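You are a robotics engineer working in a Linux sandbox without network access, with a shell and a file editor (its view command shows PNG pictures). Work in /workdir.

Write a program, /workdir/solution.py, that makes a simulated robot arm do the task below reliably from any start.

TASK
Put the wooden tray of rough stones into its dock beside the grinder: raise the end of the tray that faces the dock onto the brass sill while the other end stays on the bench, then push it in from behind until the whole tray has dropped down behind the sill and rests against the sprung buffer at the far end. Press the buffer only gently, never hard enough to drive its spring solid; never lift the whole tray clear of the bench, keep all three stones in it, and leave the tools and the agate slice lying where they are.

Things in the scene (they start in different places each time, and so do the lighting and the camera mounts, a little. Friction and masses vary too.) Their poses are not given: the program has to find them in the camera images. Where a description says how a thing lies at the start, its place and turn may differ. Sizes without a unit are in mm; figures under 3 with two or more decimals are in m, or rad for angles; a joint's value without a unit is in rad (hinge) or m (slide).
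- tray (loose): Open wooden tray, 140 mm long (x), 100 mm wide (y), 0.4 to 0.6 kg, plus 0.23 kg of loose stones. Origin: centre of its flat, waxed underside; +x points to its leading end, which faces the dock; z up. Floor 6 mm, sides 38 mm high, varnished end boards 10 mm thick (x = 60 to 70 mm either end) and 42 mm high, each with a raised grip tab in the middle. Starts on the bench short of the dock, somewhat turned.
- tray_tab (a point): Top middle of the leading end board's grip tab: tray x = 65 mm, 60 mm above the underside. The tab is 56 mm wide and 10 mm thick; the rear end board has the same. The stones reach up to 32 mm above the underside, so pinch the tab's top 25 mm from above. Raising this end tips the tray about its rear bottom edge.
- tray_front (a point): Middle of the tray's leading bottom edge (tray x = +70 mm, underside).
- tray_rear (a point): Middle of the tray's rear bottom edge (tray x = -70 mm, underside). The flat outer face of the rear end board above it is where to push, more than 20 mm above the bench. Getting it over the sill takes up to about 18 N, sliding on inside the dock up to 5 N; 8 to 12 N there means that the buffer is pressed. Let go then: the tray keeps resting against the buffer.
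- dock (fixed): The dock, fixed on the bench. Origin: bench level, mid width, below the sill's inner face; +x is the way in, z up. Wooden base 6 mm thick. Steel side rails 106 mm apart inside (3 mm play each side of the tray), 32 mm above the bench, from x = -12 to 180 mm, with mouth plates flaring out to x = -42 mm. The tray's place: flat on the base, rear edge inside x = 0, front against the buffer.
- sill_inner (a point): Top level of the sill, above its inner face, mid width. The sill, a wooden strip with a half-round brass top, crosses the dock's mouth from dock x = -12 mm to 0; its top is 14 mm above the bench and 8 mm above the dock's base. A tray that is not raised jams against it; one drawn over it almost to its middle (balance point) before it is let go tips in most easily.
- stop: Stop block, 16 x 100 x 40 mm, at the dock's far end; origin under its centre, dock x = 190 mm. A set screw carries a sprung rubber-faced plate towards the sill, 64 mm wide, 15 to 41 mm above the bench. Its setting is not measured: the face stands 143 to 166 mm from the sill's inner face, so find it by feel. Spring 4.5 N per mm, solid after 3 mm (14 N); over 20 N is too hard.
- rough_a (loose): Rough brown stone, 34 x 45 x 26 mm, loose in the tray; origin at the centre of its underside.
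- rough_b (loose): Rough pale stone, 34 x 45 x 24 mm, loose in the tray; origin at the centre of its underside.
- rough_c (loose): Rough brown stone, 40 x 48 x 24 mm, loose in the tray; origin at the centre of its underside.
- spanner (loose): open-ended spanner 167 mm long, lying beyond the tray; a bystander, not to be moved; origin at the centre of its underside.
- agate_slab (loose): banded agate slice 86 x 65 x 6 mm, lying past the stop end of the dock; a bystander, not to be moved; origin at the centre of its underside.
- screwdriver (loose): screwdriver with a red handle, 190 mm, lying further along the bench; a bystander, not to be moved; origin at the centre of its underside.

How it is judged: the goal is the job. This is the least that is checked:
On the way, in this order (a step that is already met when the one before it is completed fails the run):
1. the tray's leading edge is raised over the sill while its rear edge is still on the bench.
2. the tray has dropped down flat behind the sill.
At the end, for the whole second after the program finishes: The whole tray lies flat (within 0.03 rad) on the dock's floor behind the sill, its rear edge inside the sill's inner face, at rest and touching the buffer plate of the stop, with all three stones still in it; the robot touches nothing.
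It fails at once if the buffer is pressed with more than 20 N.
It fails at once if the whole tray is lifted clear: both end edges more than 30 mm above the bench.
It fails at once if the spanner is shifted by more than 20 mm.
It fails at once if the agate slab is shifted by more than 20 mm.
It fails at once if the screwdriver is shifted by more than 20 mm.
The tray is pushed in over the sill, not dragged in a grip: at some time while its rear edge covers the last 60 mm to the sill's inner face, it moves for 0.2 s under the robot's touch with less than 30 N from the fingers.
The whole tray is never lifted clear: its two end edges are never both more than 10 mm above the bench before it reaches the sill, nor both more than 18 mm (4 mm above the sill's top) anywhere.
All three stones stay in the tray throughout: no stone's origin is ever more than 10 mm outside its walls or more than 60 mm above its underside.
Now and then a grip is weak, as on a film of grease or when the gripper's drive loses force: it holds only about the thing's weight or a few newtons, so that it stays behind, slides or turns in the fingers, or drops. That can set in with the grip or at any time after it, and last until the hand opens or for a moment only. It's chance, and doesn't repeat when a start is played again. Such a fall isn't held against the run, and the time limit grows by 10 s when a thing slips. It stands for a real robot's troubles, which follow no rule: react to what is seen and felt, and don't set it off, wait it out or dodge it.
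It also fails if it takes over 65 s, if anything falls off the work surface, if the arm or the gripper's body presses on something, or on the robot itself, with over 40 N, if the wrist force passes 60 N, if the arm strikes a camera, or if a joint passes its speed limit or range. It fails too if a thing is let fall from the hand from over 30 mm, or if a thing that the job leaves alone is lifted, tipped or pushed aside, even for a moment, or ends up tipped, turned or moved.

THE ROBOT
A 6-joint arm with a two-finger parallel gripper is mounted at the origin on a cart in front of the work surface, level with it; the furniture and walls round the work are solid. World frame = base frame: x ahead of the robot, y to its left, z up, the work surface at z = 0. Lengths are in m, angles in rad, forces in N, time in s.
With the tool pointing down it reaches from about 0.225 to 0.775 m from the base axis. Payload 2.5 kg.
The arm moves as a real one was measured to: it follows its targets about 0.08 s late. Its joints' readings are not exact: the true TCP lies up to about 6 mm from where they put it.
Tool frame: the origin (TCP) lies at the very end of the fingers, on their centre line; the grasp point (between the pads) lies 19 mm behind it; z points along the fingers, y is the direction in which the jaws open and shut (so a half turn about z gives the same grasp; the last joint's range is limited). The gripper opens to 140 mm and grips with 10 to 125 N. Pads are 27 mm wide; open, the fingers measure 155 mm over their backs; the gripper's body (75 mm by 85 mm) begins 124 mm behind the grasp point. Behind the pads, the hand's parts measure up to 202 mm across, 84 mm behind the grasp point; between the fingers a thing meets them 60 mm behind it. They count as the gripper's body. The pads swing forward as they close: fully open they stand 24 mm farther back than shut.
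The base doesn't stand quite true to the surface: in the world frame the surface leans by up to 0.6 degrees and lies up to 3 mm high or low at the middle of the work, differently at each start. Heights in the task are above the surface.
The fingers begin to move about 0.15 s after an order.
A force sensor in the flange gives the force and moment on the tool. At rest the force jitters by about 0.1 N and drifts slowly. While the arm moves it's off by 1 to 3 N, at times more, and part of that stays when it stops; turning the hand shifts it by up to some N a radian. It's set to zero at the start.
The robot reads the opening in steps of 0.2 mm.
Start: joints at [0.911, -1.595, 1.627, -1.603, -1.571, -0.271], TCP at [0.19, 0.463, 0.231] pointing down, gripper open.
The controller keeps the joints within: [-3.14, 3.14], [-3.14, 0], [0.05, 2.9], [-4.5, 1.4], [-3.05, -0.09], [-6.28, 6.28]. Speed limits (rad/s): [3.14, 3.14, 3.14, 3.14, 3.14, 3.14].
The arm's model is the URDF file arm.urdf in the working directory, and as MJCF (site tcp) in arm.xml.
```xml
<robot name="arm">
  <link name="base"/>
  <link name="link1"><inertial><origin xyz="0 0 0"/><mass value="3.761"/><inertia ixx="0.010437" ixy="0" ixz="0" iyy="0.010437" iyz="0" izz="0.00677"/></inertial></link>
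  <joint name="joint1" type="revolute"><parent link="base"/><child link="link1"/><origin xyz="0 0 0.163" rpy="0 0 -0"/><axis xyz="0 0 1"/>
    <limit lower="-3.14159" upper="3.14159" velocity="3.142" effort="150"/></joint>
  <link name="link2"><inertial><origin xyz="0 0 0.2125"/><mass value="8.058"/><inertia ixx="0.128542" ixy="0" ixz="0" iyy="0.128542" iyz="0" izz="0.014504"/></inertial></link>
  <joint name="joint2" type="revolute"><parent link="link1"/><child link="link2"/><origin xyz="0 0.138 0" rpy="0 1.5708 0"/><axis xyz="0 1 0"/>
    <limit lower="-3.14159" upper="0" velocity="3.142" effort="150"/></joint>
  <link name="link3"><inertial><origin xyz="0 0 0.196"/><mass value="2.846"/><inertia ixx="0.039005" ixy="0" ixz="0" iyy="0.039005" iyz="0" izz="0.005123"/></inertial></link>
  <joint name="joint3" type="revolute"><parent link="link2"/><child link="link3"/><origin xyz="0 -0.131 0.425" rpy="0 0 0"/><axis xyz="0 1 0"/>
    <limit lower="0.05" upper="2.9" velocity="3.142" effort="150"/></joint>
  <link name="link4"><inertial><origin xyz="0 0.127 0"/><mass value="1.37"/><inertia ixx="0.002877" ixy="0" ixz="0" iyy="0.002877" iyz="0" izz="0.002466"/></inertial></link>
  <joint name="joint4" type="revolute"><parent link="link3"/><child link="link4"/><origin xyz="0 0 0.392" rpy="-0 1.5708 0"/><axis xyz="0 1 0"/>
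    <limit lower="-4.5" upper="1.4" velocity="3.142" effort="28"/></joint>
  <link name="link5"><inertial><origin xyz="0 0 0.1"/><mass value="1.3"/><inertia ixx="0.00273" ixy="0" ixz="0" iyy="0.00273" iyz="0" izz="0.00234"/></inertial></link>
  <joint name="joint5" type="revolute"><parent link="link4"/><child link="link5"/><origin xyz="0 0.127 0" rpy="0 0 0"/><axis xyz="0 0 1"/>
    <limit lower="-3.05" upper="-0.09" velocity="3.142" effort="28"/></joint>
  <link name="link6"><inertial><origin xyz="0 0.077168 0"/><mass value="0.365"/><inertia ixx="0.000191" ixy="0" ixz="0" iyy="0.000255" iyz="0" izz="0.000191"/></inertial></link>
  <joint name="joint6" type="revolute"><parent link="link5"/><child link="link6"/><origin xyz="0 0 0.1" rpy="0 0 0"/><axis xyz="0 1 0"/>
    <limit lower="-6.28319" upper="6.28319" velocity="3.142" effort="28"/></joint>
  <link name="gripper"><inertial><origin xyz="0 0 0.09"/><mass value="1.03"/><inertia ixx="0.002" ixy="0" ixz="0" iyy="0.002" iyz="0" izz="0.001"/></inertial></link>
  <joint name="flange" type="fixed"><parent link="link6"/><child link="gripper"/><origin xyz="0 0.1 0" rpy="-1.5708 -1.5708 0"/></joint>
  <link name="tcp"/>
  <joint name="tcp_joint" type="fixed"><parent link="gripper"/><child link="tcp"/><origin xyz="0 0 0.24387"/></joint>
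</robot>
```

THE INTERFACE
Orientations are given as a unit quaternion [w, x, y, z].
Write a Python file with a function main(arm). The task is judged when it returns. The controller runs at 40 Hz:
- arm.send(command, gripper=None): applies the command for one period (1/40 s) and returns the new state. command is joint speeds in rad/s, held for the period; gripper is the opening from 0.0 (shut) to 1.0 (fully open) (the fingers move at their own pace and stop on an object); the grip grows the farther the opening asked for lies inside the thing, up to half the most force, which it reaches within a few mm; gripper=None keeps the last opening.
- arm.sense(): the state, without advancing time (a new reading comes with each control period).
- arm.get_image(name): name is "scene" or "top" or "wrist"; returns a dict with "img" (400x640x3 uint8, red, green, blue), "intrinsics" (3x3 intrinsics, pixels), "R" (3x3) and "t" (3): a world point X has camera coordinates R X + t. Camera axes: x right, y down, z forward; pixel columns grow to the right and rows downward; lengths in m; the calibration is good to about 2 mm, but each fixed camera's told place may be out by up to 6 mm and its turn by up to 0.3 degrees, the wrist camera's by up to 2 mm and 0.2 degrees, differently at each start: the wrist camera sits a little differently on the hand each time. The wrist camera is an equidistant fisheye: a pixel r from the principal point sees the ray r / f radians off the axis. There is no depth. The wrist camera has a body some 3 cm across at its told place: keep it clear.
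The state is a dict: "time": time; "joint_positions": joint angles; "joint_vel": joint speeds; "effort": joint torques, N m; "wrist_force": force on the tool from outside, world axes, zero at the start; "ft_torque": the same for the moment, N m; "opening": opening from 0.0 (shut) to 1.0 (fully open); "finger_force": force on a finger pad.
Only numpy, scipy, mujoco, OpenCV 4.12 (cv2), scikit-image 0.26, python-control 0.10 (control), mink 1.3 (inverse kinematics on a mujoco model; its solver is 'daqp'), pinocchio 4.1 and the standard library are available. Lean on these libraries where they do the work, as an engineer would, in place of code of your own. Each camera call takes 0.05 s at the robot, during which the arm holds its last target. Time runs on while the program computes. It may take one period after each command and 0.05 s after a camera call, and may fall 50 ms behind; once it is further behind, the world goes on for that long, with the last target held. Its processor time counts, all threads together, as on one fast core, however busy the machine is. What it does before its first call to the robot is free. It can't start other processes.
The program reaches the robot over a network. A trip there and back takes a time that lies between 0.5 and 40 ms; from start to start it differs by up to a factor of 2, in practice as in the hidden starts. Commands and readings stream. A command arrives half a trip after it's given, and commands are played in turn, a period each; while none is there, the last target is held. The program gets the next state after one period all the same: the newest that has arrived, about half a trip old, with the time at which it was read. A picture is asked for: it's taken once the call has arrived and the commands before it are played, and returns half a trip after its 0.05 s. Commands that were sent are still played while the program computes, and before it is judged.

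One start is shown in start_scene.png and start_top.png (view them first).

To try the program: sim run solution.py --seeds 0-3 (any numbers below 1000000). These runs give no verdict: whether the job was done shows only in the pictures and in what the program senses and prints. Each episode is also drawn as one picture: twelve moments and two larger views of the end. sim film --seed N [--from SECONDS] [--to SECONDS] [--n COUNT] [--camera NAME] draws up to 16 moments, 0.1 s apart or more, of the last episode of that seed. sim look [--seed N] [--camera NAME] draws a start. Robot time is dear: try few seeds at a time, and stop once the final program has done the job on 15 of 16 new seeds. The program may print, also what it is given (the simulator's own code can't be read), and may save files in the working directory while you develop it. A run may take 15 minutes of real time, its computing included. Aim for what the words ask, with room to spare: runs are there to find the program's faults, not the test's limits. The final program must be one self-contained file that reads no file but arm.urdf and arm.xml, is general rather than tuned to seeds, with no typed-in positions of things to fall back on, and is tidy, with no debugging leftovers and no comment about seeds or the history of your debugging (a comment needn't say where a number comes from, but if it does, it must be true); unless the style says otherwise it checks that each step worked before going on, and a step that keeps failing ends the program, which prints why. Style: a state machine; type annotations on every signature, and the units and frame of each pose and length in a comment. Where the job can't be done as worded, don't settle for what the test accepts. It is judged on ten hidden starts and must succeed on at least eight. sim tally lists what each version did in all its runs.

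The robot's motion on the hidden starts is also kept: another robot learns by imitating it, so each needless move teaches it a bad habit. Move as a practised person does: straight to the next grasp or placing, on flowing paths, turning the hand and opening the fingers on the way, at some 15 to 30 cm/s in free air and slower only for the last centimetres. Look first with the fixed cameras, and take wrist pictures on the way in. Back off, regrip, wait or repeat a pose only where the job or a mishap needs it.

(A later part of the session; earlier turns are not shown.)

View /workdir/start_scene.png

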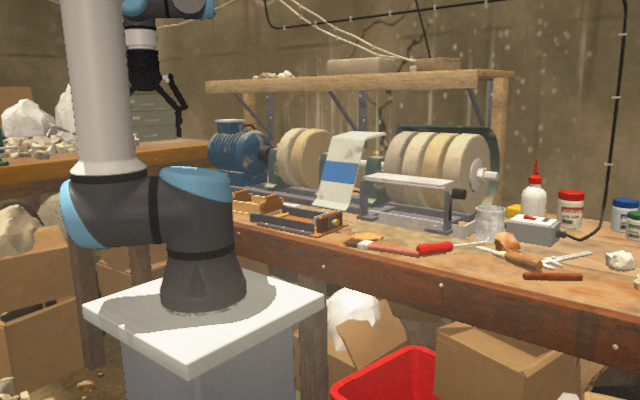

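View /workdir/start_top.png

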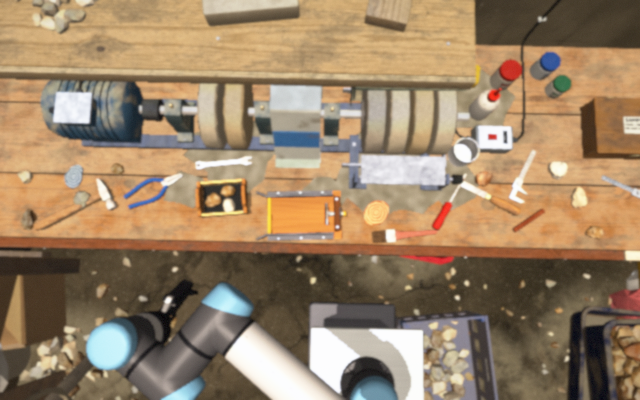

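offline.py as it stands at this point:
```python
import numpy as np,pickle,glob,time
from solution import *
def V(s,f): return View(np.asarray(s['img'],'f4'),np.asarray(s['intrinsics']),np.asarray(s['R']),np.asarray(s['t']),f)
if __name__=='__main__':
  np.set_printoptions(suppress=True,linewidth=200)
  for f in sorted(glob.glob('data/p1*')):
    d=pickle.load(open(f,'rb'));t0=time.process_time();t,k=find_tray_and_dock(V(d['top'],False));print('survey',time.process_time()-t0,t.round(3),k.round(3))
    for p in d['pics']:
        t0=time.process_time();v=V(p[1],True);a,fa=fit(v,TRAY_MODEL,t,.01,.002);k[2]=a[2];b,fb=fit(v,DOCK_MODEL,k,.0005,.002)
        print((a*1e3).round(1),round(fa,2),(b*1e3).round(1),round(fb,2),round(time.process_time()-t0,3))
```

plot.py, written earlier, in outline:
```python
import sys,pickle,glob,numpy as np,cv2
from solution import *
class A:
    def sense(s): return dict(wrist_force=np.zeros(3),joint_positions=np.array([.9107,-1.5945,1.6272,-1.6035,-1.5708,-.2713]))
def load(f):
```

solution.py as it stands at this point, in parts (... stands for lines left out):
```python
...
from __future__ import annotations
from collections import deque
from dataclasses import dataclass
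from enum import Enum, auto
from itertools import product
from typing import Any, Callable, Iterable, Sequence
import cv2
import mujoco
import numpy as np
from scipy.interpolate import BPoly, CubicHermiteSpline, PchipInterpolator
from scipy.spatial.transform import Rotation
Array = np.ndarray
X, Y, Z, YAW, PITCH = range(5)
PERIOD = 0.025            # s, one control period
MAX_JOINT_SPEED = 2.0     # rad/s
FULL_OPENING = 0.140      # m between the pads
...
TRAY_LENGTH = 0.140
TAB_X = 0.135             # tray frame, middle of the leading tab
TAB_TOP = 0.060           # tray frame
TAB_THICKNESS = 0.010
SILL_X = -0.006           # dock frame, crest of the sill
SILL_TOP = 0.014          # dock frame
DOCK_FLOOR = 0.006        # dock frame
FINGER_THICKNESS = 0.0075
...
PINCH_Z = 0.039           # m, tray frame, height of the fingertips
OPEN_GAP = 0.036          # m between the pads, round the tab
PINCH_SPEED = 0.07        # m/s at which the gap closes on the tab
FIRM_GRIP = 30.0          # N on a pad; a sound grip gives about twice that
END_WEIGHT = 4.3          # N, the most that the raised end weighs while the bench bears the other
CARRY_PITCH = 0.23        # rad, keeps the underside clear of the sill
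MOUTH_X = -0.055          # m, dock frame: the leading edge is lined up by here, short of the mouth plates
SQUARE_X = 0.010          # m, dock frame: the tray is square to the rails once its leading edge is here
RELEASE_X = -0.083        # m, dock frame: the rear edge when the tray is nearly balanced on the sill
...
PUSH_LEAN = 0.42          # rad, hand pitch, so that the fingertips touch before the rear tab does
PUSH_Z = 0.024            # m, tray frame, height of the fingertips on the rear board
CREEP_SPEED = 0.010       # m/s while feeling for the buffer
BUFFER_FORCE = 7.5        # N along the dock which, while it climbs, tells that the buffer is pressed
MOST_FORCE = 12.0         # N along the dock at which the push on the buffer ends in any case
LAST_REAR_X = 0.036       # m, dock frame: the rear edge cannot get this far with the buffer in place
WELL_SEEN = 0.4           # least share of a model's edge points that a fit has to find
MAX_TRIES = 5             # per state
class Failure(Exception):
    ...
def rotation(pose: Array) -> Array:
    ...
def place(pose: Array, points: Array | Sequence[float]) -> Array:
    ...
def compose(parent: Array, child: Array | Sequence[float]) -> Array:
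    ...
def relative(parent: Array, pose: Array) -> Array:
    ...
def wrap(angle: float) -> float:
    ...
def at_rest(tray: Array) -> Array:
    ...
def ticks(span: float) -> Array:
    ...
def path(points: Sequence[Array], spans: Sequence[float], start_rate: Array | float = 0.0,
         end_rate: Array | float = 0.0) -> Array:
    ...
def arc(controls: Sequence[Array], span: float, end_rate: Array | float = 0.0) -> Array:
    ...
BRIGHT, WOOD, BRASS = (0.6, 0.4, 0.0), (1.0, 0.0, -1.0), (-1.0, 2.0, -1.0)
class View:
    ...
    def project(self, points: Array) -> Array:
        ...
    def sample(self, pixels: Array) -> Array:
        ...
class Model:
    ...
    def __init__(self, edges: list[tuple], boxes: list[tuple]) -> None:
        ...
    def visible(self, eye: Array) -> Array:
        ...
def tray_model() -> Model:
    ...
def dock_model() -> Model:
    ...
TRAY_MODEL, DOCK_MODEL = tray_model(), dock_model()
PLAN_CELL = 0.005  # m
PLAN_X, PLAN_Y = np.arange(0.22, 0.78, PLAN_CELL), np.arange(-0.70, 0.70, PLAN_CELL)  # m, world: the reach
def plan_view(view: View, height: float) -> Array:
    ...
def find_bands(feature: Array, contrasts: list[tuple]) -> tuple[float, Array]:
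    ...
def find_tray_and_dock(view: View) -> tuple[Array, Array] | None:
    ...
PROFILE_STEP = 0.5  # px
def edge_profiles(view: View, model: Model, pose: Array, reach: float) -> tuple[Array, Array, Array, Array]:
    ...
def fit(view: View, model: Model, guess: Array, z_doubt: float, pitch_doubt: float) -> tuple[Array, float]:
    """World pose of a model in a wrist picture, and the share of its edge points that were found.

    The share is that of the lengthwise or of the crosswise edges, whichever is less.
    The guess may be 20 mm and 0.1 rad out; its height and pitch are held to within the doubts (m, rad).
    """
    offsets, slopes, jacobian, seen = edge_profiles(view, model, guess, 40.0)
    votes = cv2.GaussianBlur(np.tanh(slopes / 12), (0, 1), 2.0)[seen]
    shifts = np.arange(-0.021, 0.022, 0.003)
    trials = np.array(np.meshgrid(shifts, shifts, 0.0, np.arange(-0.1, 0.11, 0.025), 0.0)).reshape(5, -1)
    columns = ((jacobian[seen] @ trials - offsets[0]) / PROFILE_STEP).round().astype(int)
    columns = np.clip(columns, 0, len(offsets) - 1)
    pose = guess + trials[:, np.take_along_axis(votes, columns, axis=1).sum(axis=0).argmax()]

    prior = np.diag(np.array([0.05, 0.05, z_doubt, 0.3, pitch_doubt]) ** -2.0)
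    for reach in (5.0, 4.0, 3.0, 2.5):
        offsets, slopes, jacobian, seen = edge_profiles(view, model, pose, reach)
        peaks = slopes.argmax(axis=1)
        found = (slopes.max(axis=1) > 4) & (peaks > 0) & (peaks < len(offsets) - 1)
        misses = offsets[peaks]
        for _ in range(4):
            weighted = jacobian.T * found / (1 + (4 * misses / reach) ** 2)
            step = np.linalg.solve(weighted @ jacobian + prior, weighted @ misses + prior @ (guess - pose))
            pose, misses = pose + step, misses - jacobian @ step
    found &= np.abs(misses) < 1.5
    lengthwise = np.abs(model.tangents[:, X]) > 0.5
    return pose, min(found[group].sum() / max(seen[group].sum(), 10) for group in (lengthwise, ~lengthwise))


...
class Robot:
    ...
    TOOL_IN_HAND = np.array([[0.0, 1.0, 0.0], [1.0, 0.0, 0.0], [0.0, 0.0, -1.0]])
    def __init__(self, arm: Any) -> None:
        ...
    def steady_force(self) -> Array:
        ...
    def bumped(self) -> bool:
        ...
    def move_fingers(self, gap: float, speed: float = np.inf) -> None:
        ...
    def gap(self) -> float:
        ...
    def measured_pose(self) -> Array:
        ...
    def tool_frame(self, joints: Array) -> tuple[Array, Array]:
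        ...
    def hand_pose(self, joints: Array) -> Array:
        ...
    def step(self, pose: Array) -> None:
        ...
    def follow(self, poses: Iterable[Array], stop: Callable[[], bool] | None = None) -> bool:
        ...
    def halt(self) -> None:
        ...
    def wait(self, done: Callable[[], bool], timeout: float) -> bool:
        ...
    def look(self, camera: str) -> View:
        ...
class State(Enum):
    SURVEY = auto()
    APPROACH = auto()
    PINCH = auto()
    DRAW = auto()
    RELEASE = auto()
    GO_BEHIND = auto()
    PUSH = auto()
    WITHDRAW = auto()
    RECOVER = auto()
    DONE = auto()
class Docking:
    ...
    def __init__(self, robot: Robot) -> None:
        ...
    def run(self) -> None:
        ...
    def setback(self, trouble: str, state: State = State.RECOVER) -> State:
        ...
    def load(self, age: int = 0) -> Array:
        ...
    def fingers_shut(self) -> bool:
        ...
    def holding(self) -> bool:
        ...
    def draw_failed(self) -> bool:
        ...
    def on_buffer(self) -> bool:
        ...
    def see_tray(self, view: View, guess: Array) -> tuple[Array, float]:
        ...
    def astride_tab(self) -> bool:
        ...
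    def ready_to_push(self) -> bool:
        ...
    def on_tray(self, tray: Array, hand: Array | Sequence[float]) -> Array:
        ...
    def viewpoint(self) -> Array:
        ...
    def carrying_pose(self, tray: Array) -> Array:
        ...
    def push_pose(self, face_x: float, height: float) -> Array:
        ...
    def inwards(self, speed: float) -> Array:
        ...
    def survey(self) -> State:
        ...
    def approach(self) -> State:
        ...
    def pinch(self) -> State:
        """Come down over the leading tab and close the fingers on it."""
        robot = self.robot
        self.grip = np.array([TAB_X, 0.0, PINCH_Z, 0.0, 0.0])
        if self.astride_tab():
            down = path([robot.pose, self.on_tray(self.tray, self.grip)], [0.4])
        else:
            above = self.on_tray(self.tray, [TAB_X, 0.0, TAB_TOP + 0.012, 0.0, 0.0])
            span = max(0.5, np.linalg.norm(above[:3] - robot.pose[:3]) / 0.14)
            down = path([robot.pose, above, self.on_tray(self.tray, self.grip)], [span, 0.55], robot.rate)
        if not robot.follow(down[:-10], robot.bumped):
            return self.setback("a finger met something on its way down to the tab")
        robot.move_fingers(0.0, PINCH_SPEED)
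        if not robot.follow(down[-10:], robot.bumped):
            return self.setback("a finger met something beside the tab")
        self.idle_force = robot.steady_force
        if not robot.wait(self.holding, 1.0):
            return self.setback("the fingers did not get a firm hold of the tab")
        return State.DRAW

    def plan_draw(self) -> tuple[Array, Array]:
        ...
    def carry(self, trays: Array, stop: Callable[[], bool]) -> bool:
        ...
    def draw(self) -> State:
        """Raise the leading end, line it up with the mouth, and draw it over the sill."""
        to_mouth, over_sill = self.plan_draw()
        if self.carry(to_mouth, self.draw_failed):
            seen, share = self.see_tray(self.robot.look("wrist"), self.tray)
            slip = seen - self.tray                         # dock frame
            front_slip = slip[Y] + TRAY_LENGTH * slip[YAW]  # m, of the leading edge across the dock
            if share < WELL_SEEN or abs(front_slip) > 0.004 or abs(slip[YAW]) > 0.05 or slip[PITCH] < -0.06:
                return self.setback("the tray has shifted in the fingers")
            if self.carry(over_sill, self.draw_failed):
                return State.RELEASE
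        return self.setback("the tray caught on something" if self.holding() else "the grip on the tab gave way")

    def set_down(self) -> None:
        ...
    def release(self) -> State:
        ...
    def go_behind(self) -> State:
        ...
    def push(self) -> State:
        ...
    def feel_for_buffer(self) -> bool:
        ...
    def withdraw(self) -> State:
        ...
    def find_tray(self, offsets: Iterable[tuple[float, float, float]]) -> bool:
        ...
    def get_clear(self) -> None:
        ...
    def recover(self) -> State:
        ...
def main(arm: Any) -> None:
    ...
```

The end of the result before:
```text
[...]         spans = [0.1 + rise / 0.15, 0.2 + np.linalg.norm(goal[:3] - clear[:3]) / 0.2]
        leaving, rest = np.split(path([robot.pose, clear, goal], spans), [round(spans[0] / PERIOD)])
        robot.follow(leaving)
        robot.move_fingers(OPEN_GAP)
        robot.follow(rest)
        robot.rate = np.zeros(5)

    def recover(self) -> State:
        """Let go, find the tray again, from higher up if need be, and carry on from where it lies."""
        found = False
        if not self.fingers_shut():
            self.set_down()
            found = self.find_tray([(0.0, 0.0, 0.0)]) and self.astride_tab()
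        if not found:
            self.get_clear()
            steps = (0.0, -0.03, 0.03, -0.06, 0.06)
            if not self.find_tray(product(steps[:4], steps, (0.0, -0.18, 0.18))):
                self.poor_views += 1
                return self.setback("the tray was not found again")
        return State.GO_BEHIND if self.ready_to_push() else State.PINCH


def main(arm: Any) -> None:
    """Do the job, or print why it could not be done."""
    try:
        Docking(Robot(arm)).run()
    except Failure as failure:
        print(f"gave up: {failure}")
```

```bash
cd /workdir; python - <<'E'
s=open('solution.py').read()
def rep(a,b):
    global s
    assert s.count(a)==1,(s.count(a),a); s=s.replace(a,b)
rep("may be 20 mm and","may be 30 mm and")
rep("guess, 40.0)","guess, 48.0)")
rep("np.arange(-0.021, 0.022, 0.003)","np.arange(-0.030, 0.031, 0.003)")
rep('''            if share < WELL_SEEN or abs(front_slip) > 0.004 or abs(slip[YAW]) > 0.05 or slip[PITCH] < -0.06:
''','''            if share >= WELL_SEEN and (abs(front_slip) > 0.004 or abs(slip[YAW]) > 0.05 or slip[PITCH] < -0.06):
''')
rep("robot.wait(self.holding, 1.0)","robot.wait(self.holding, 0.65)")
open('solution.py','w').write(s)
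E
cat > refit.py <<'E'
from offline import *
np.set_printoptions(suppress=True,linewidth=200)
rng=np.random.default_rng(0)
for f in sorted(glob.glob('old/r_*')+glob.glob('data/r_*')):
    d=pickle.load(open(f,'rb'));t,k=find_tray_and_dock(V(d['pics'][0][2],False));v=V(d['pics'][1][2],1)
    t0=time.process_time();a,fa=fit(v,TRAY_MODEL,t,.01,.002);k[2]=a[2];b,fb=fit(v,DOCK_MODEL,k,.0005,.002);dt=time.process_time()-t0
    e=[]
    for _ in range(20):
        n=rng.uniform(-1,1,5)*[.022,.022,0,.07,0];A=a+n;A[2]=0
        e.append(np.r_[fit(v,TRAY_MODEL,A,.01,.002)[0]-a,fit(v,DOCK_MODEL,b+n,.0005,.002)[0]-b])
    print(round(fa,2),round(fb,2),round(dt,3),(np.abs(e).max(0)*1e3).round(1))
E
OMP_NUM_THREADS=1 python refit.py
```

```text
0.86 0.74 0.056 [0.1 0.1 0.2 2.1 1.  0.3 0.1 0.8 1.9 0.9]
0.66 0.78 0.046 [0.1 0.2 0.3 2.  0.3 0.5 0.2 0.9 3.7 1.2]
0.91 0.64 0.04 [0.1 0.1 0.2 1.5 0.6 0.7 0.2 0.8 3.3 1. ]
0.98 0.77 0.043 [0.  0.1 0.1 0.9 0.7 0.3 0.3 0.9 2.  1.2]
0.95 0.88 0.048 [0.1 0.1 0.2 1.1 1.  0.1 0.2 0.7 0.9 0.7]
0.92 0.67 0.042 [0.1 0.1 0.1 1.1 0.5 0.2 0.4 0.7 2.7 0.9]
0.86 0.56 0.046 [0.  0.1 0.1 0.6 1.  0.1 0.1 0.3 1.  0.3]
0.89 0.76 0.05 [0.1 0.1 0.2 1.2 0.9 0.1 0.3 0.7 0.9 0.7]
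0.9 0.9 0.035 [0.1 0.1 0.1 1.  0.8 0.1 0.1 0.1 0.8 0.2]
0.94 0.95 0.039 [0.  0.  0.2 0.5 0.9 0.1 0.2 0.4 0.8 0.5]
0.88 0.82 0.04 [0.1 0.1 0.3 1.4 0.6 0.3 0.3 0.8 2.5 0.8]
0.96 0.93 0.034 [0.1 0.  0.1 1.4 1.  0.1 0.3 0.8 2.2 1. ]
```

```bash
cd /workdir; sim run solution.py --seeds 100-107
```

```text
seed 100: ran (15.74 s, 0.16 s of it while the program computed)
  peaks (forces smoothed over 0.04 s; joint_speed as a share of its limit): {'wrist_N': 9.25, 'joint_speed': 0.26}
  printed:
    3.3 s: the grip on the tab gave way
    14.4 s: the tray lies in the dock against the buffer
seed 101: ran (12.71 s, 0.19 s of it while the program computed)
  peaks (forces smoothed over 0.04 s; joint_speed as a share of its limit): {'wrist_N': 9.93, 'joint_speed': 0.34}
  printed:
    11.4 s: the tray lies in the dock against the buffer
seed 102: ran (13.94 s, 0.16 s of it while the program computed)
  peaks (forces smoothed over 0.04 s; joint_speed as a share of its limit): {'wrist_N': 9.79, 'joint_speed': 0.27}
  printed:
    12.6 s: the tray lies in the dock against the buffer
seed 103: ran (15.97 s, 0.17 s of it while the program computed)
  peaks (forces smoothed over 0.04 s; joint_speed as a share of its limit): {'wrist_N': 10.39, 'joint_speed': 0.29}
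  printed:
    3.4 s: the grip on the tab gave way
    14.7 s: the tray lies in the dock against the buffer
seed 104: ran (13.62 s, 0.18 s of it while the program computed)
  peaks (forces smoothed over 0.04 s; joint_speed as a share of its limit): {'wrist_N': 9.98, 'joint_speed': 0.34}
  printed:
    12.3 s: the tray lies in the dock against the buffer
seed 105: ran (13.23 s, 0.17 s of it while the program computed)
  peaks (forces smoothed over 0.04 s; joint_speed as a share of its limit): {'wrist_N': 10.04, 'joint_speed': 0.36}
  printed:
    11.9 s: the tray lies in the dock against the buffer
seed 106: ran (13.31 s, 0.17 s of it while the program computed)
  peaks (forces smoothed over 0.04 s; joint_speed as a share of its limit): {'wrist_N': 11.22, 'joint_speed': 0.2}
  printed:
    12.0 s: the tray lies in the dock against the buffer
seed 107: ran (14.69 s, 0.18 s of it while the program computed)
  peaks (forces smoothed over 0.04 s; joint_speed as a share of its limit): {'wrist_N': 9.95, 'joint_speed': 0.19}
  printed:
    13.4 s: the tray lies in the dock against the buffer
seed 100 drawn, picture: /workdir/pics/film_32_100.png
seed 101 drawn, picture: /workdir/pics/film_32_101.png
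seed 102 drawn, picture: /workdir/pics/film_32_102.png
seed 103 drawn, picture: /workdir/pics/film_32_103.png
seed 104 drawn, picture: /workdir/pics/film_32_104.png
seed 105 drawn, picture: /workdir/pics/film_32_105.png
seed 106 drawn, picture: /workdir/pics/film_32_106.png
seed 107 drawn, picture: /workdir/pics/film_32_107.png
8 run
```

```bash
cd /workdir; cat > ends.py <<'E'
import sys,cv2,numpy as np
ims=[cv2.imread(f) for f in sys.argv[1:]]
t=[np.hstack([cv2.resize(i[800:960,210:450],None,fx=1.6,fy=1.6),cv2.resize(i[820:980,740:1080],None,fx=1.6,fy=1.6)]) for i in ims]
cv2.imwrite('pics/b.png',np.vstack([np.hstack(t[i:i+2]) for i in range(0,len(t),2)]))
E
python ends.py pics/film_32_10*.png; mv data/r_* old; cat solution.py devtail.py > dev.py; sim run dev.py --seeds 100,103; python plot.py data/r_*
```

View /workdir/pics/b.png

View /workdir/pics/a.png

```text
seed 100: ran (14.18 s, 0.18 s of it while the program computed)
  peaks (forces smoothed over 0.04 s; joint_speed as a share of its limit): {'wrist_N': 9.32, 'joint_speed': 0.26}
  printed:
    12.9 s: the tray lies in the dock against the buffer
    data/r_1799220859485603592.pkl
seed 103: ran (14.53 s, 0.17 s of it while the program computed)
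  peaks (forces smoothed over 0.04 s; joint_speed as a share of its limit): {'wrist_N': 9.67, 'joint_speed': 0.29}
  printed:
    13.2 s: the tray lies in the dock against the buffer
    data/r_1799220843396555001.pkl
seed 100 drawn, picture: /workdir/pics/film_34_100.png
seed 103 drawn, picture: /workdir/pics/film_34_103.png
2 run
```

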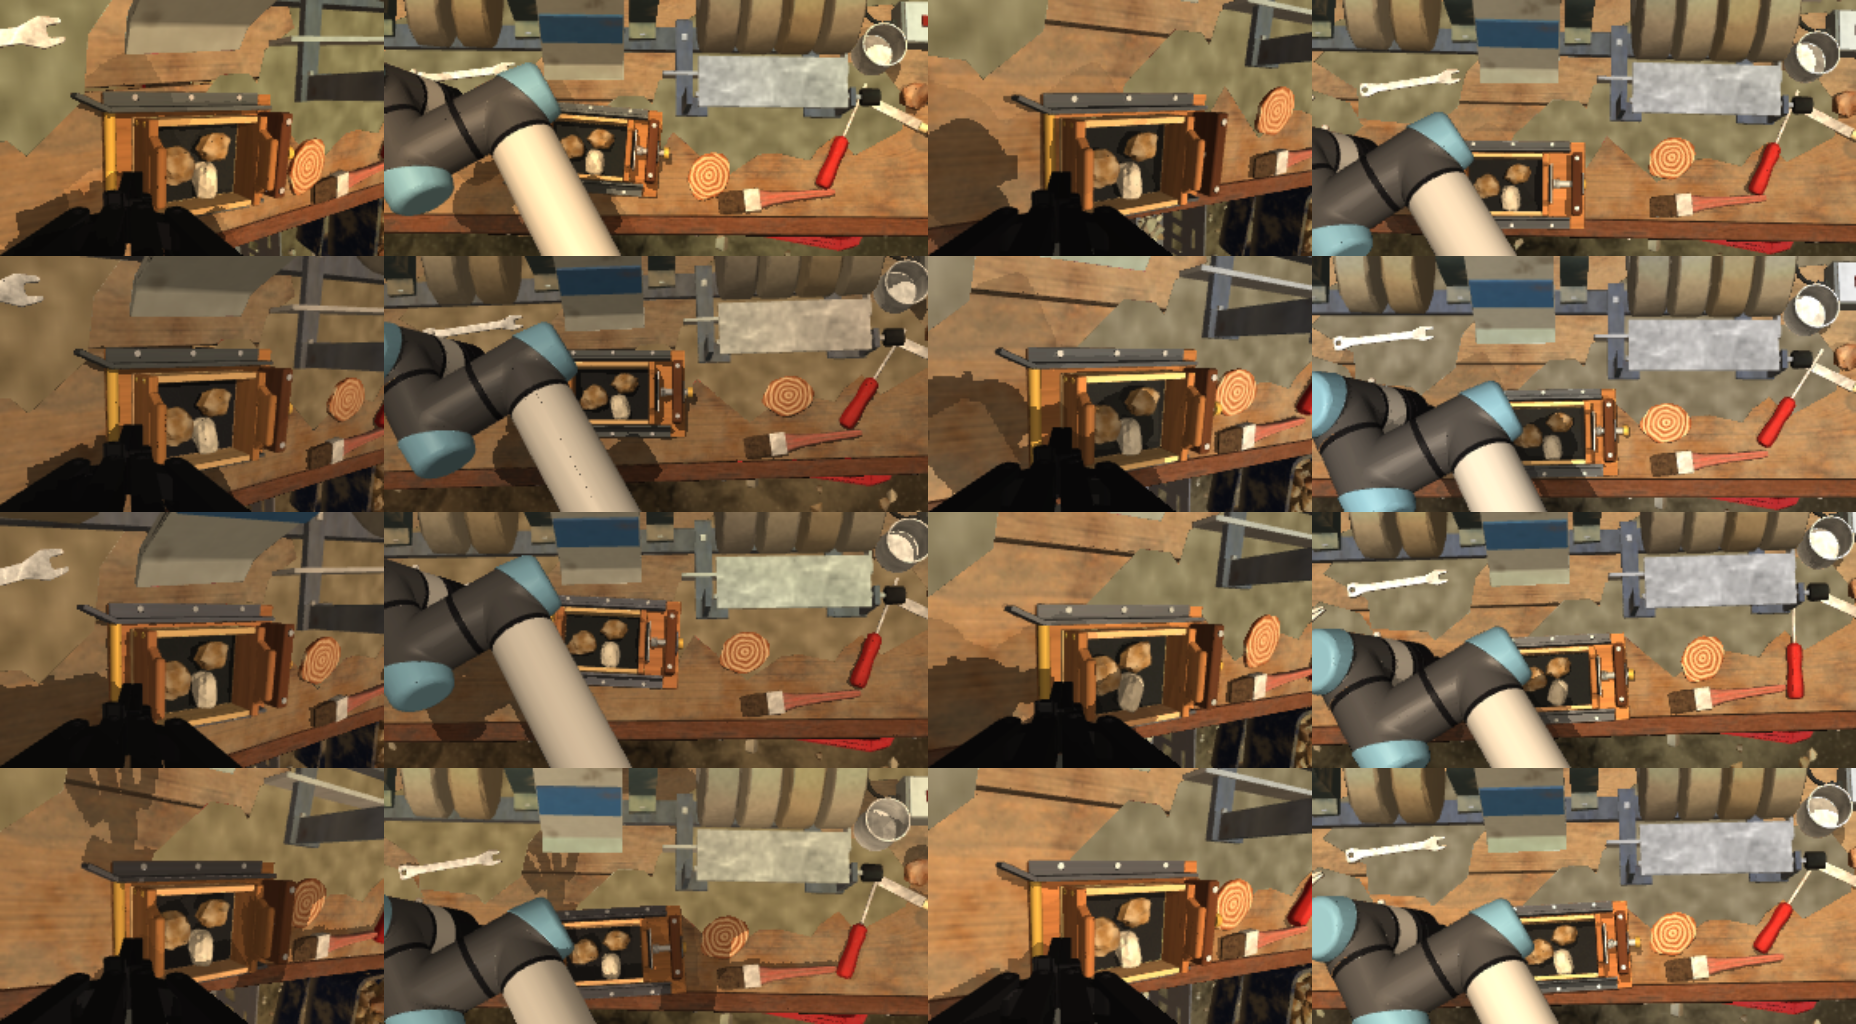

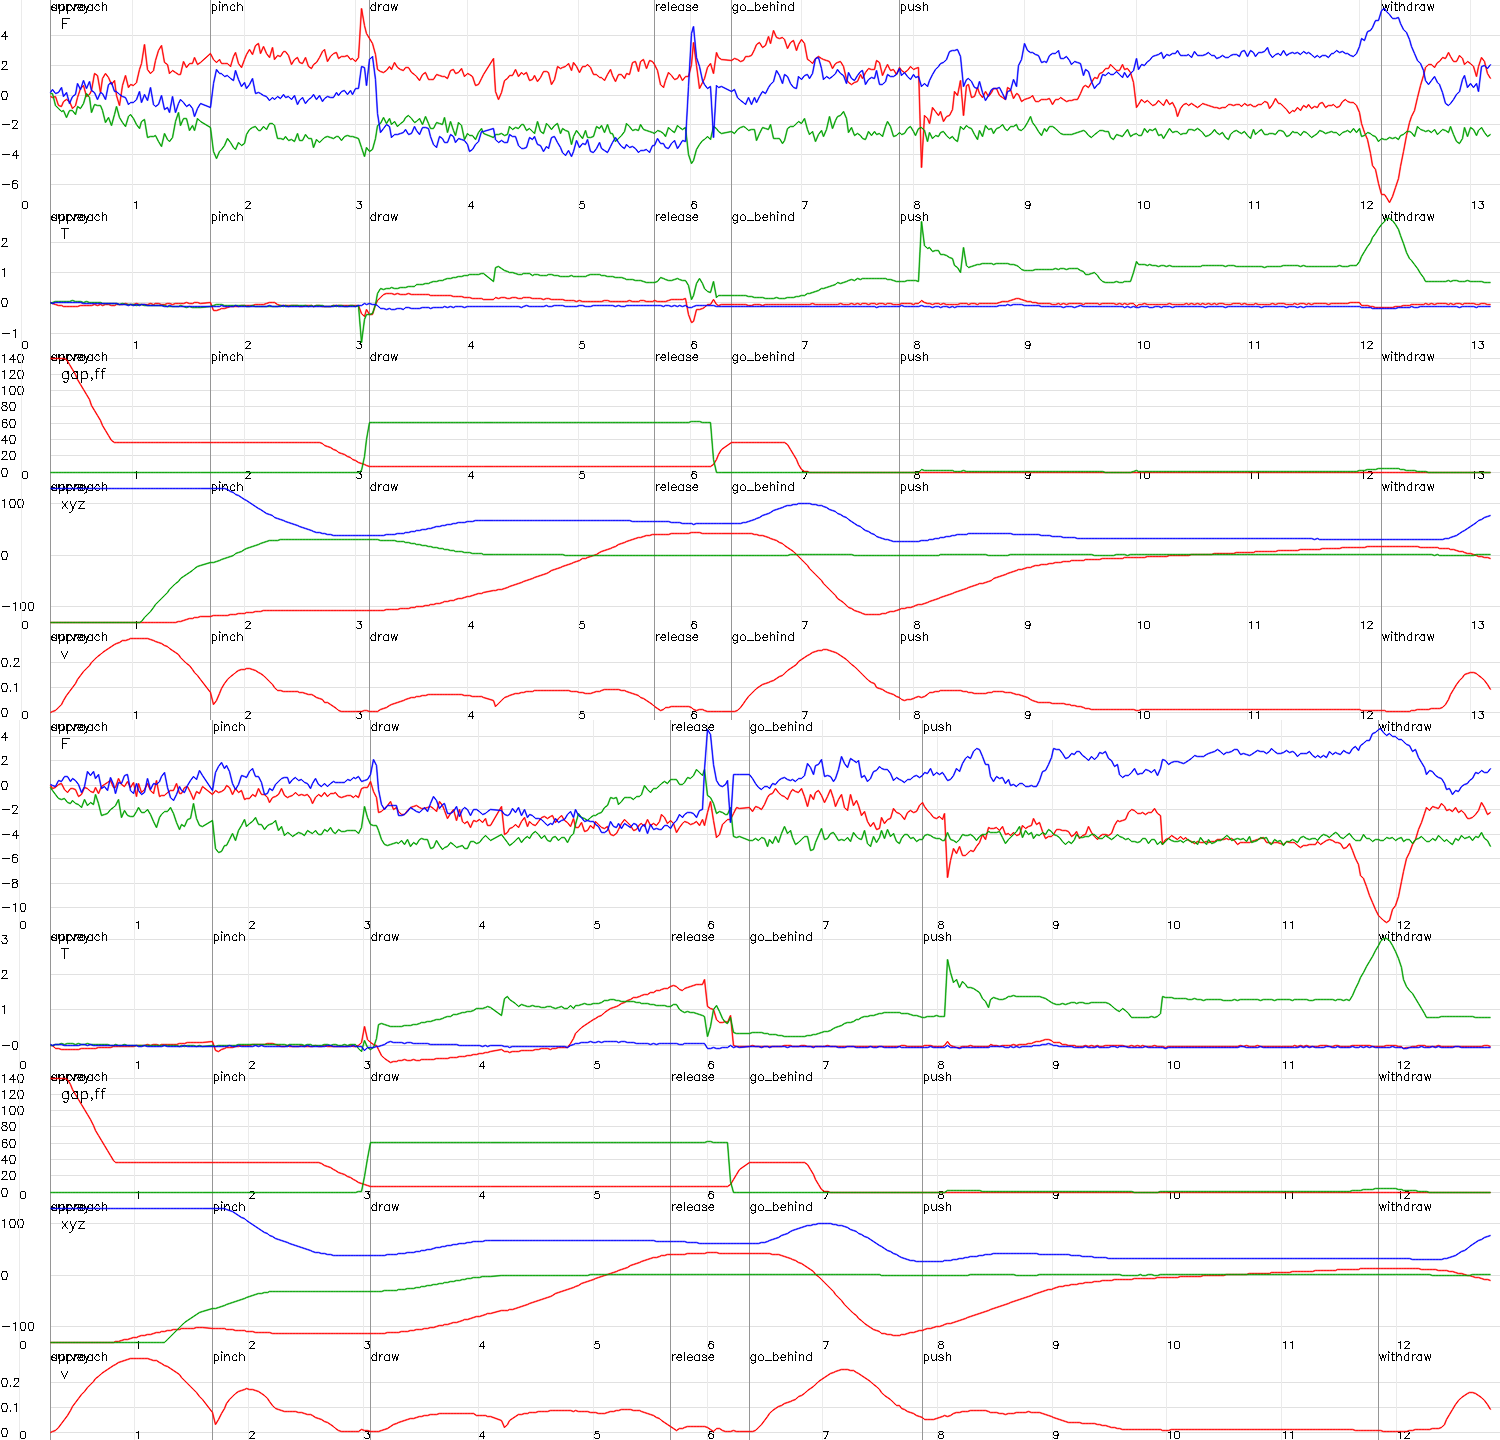

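```bash
cd /workdir; cat > lat.py <<'E'
from plot import *
from offline import V
np.set_printoptions(suppress=True,linewidth=200,precision=1)
ims=[]
for f in sorted(glob.glob('old/r_*')+glob.glob('data/r_*'))[2:]:
    d=load(f);M=d['marks'];dock=M[-1][3]
    a,b=[(a,b) for a,b in zip(M,M[1:]) if a[0]=='draw' and b[0]=='release'][0]
    n,_,s=[p for p in d['pics'] if a[1]<p[0]<b[1]][0];v=V(s,1)
    exp=compose(d['P'][n+2],-np.array([TAB_X,0,PINCH_Z,0,0]))
    k,fk=fit(v,DOCK_MODEL,dock,.0005,.002);t,ft=fit(v,TRAY_MODEL,compose(dock,exp),.002,.04)
    fr=lambda p:place(p,[.14,0,0])[1]*1e3
    print(f[-12:],'dock',relative(dock,k)*1e3,round(fk,2),'front slip %.1f'%(fr(relative(dock,t))-fr(exp)),'yaw slip %.1f'%((relative(dock,t)-exp)[3]*1e3),'Tx',(d['T'][b[1]-3,0]-d['T'][b[1]+35,0]).round(2),'dock',dock[:3]*1e3)
    if f.startswith('data'):
      for v,k in ((V(d['pics'][1][2],1),dock),(v,k)):
        im=cv2.resize(v.image.astype('u1'),None,fx=3,fy=3,interpolation=cv2.INTER_CUBIC);eye=(-v.turn.T@v.shift-k[:3])@rotation(k)
        for q in v.project(place(k,DOCK_MODEL.points))[DOCK_MODEL.visible(eye)]: cv2.circle(im,tuple(np.int32(q*3+1.5)),2,(0,0,255),-1)
        ims.append(im[150:850,900:1750])
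cv2.imwrite('pics/a.png',np.vstack([np.hstack(ims[:2]),np.hstack(ims[2:])])[...,::-1])
E
python lat.py
```

View /workdir/pics/a.png

```text
Traceback (most recent call last):
  File "/workdir/lat.py", line 8, in <module>
    n,_,s=[p for p in d['pics'] if a[1]<p[0]<b[1]][0];v=V(s,1)
          ~~~~~~~~~~~~~~~~~~~~~~~~~~~~~~~~~~~~~~~~^^^
IndexError: list index out of range
```

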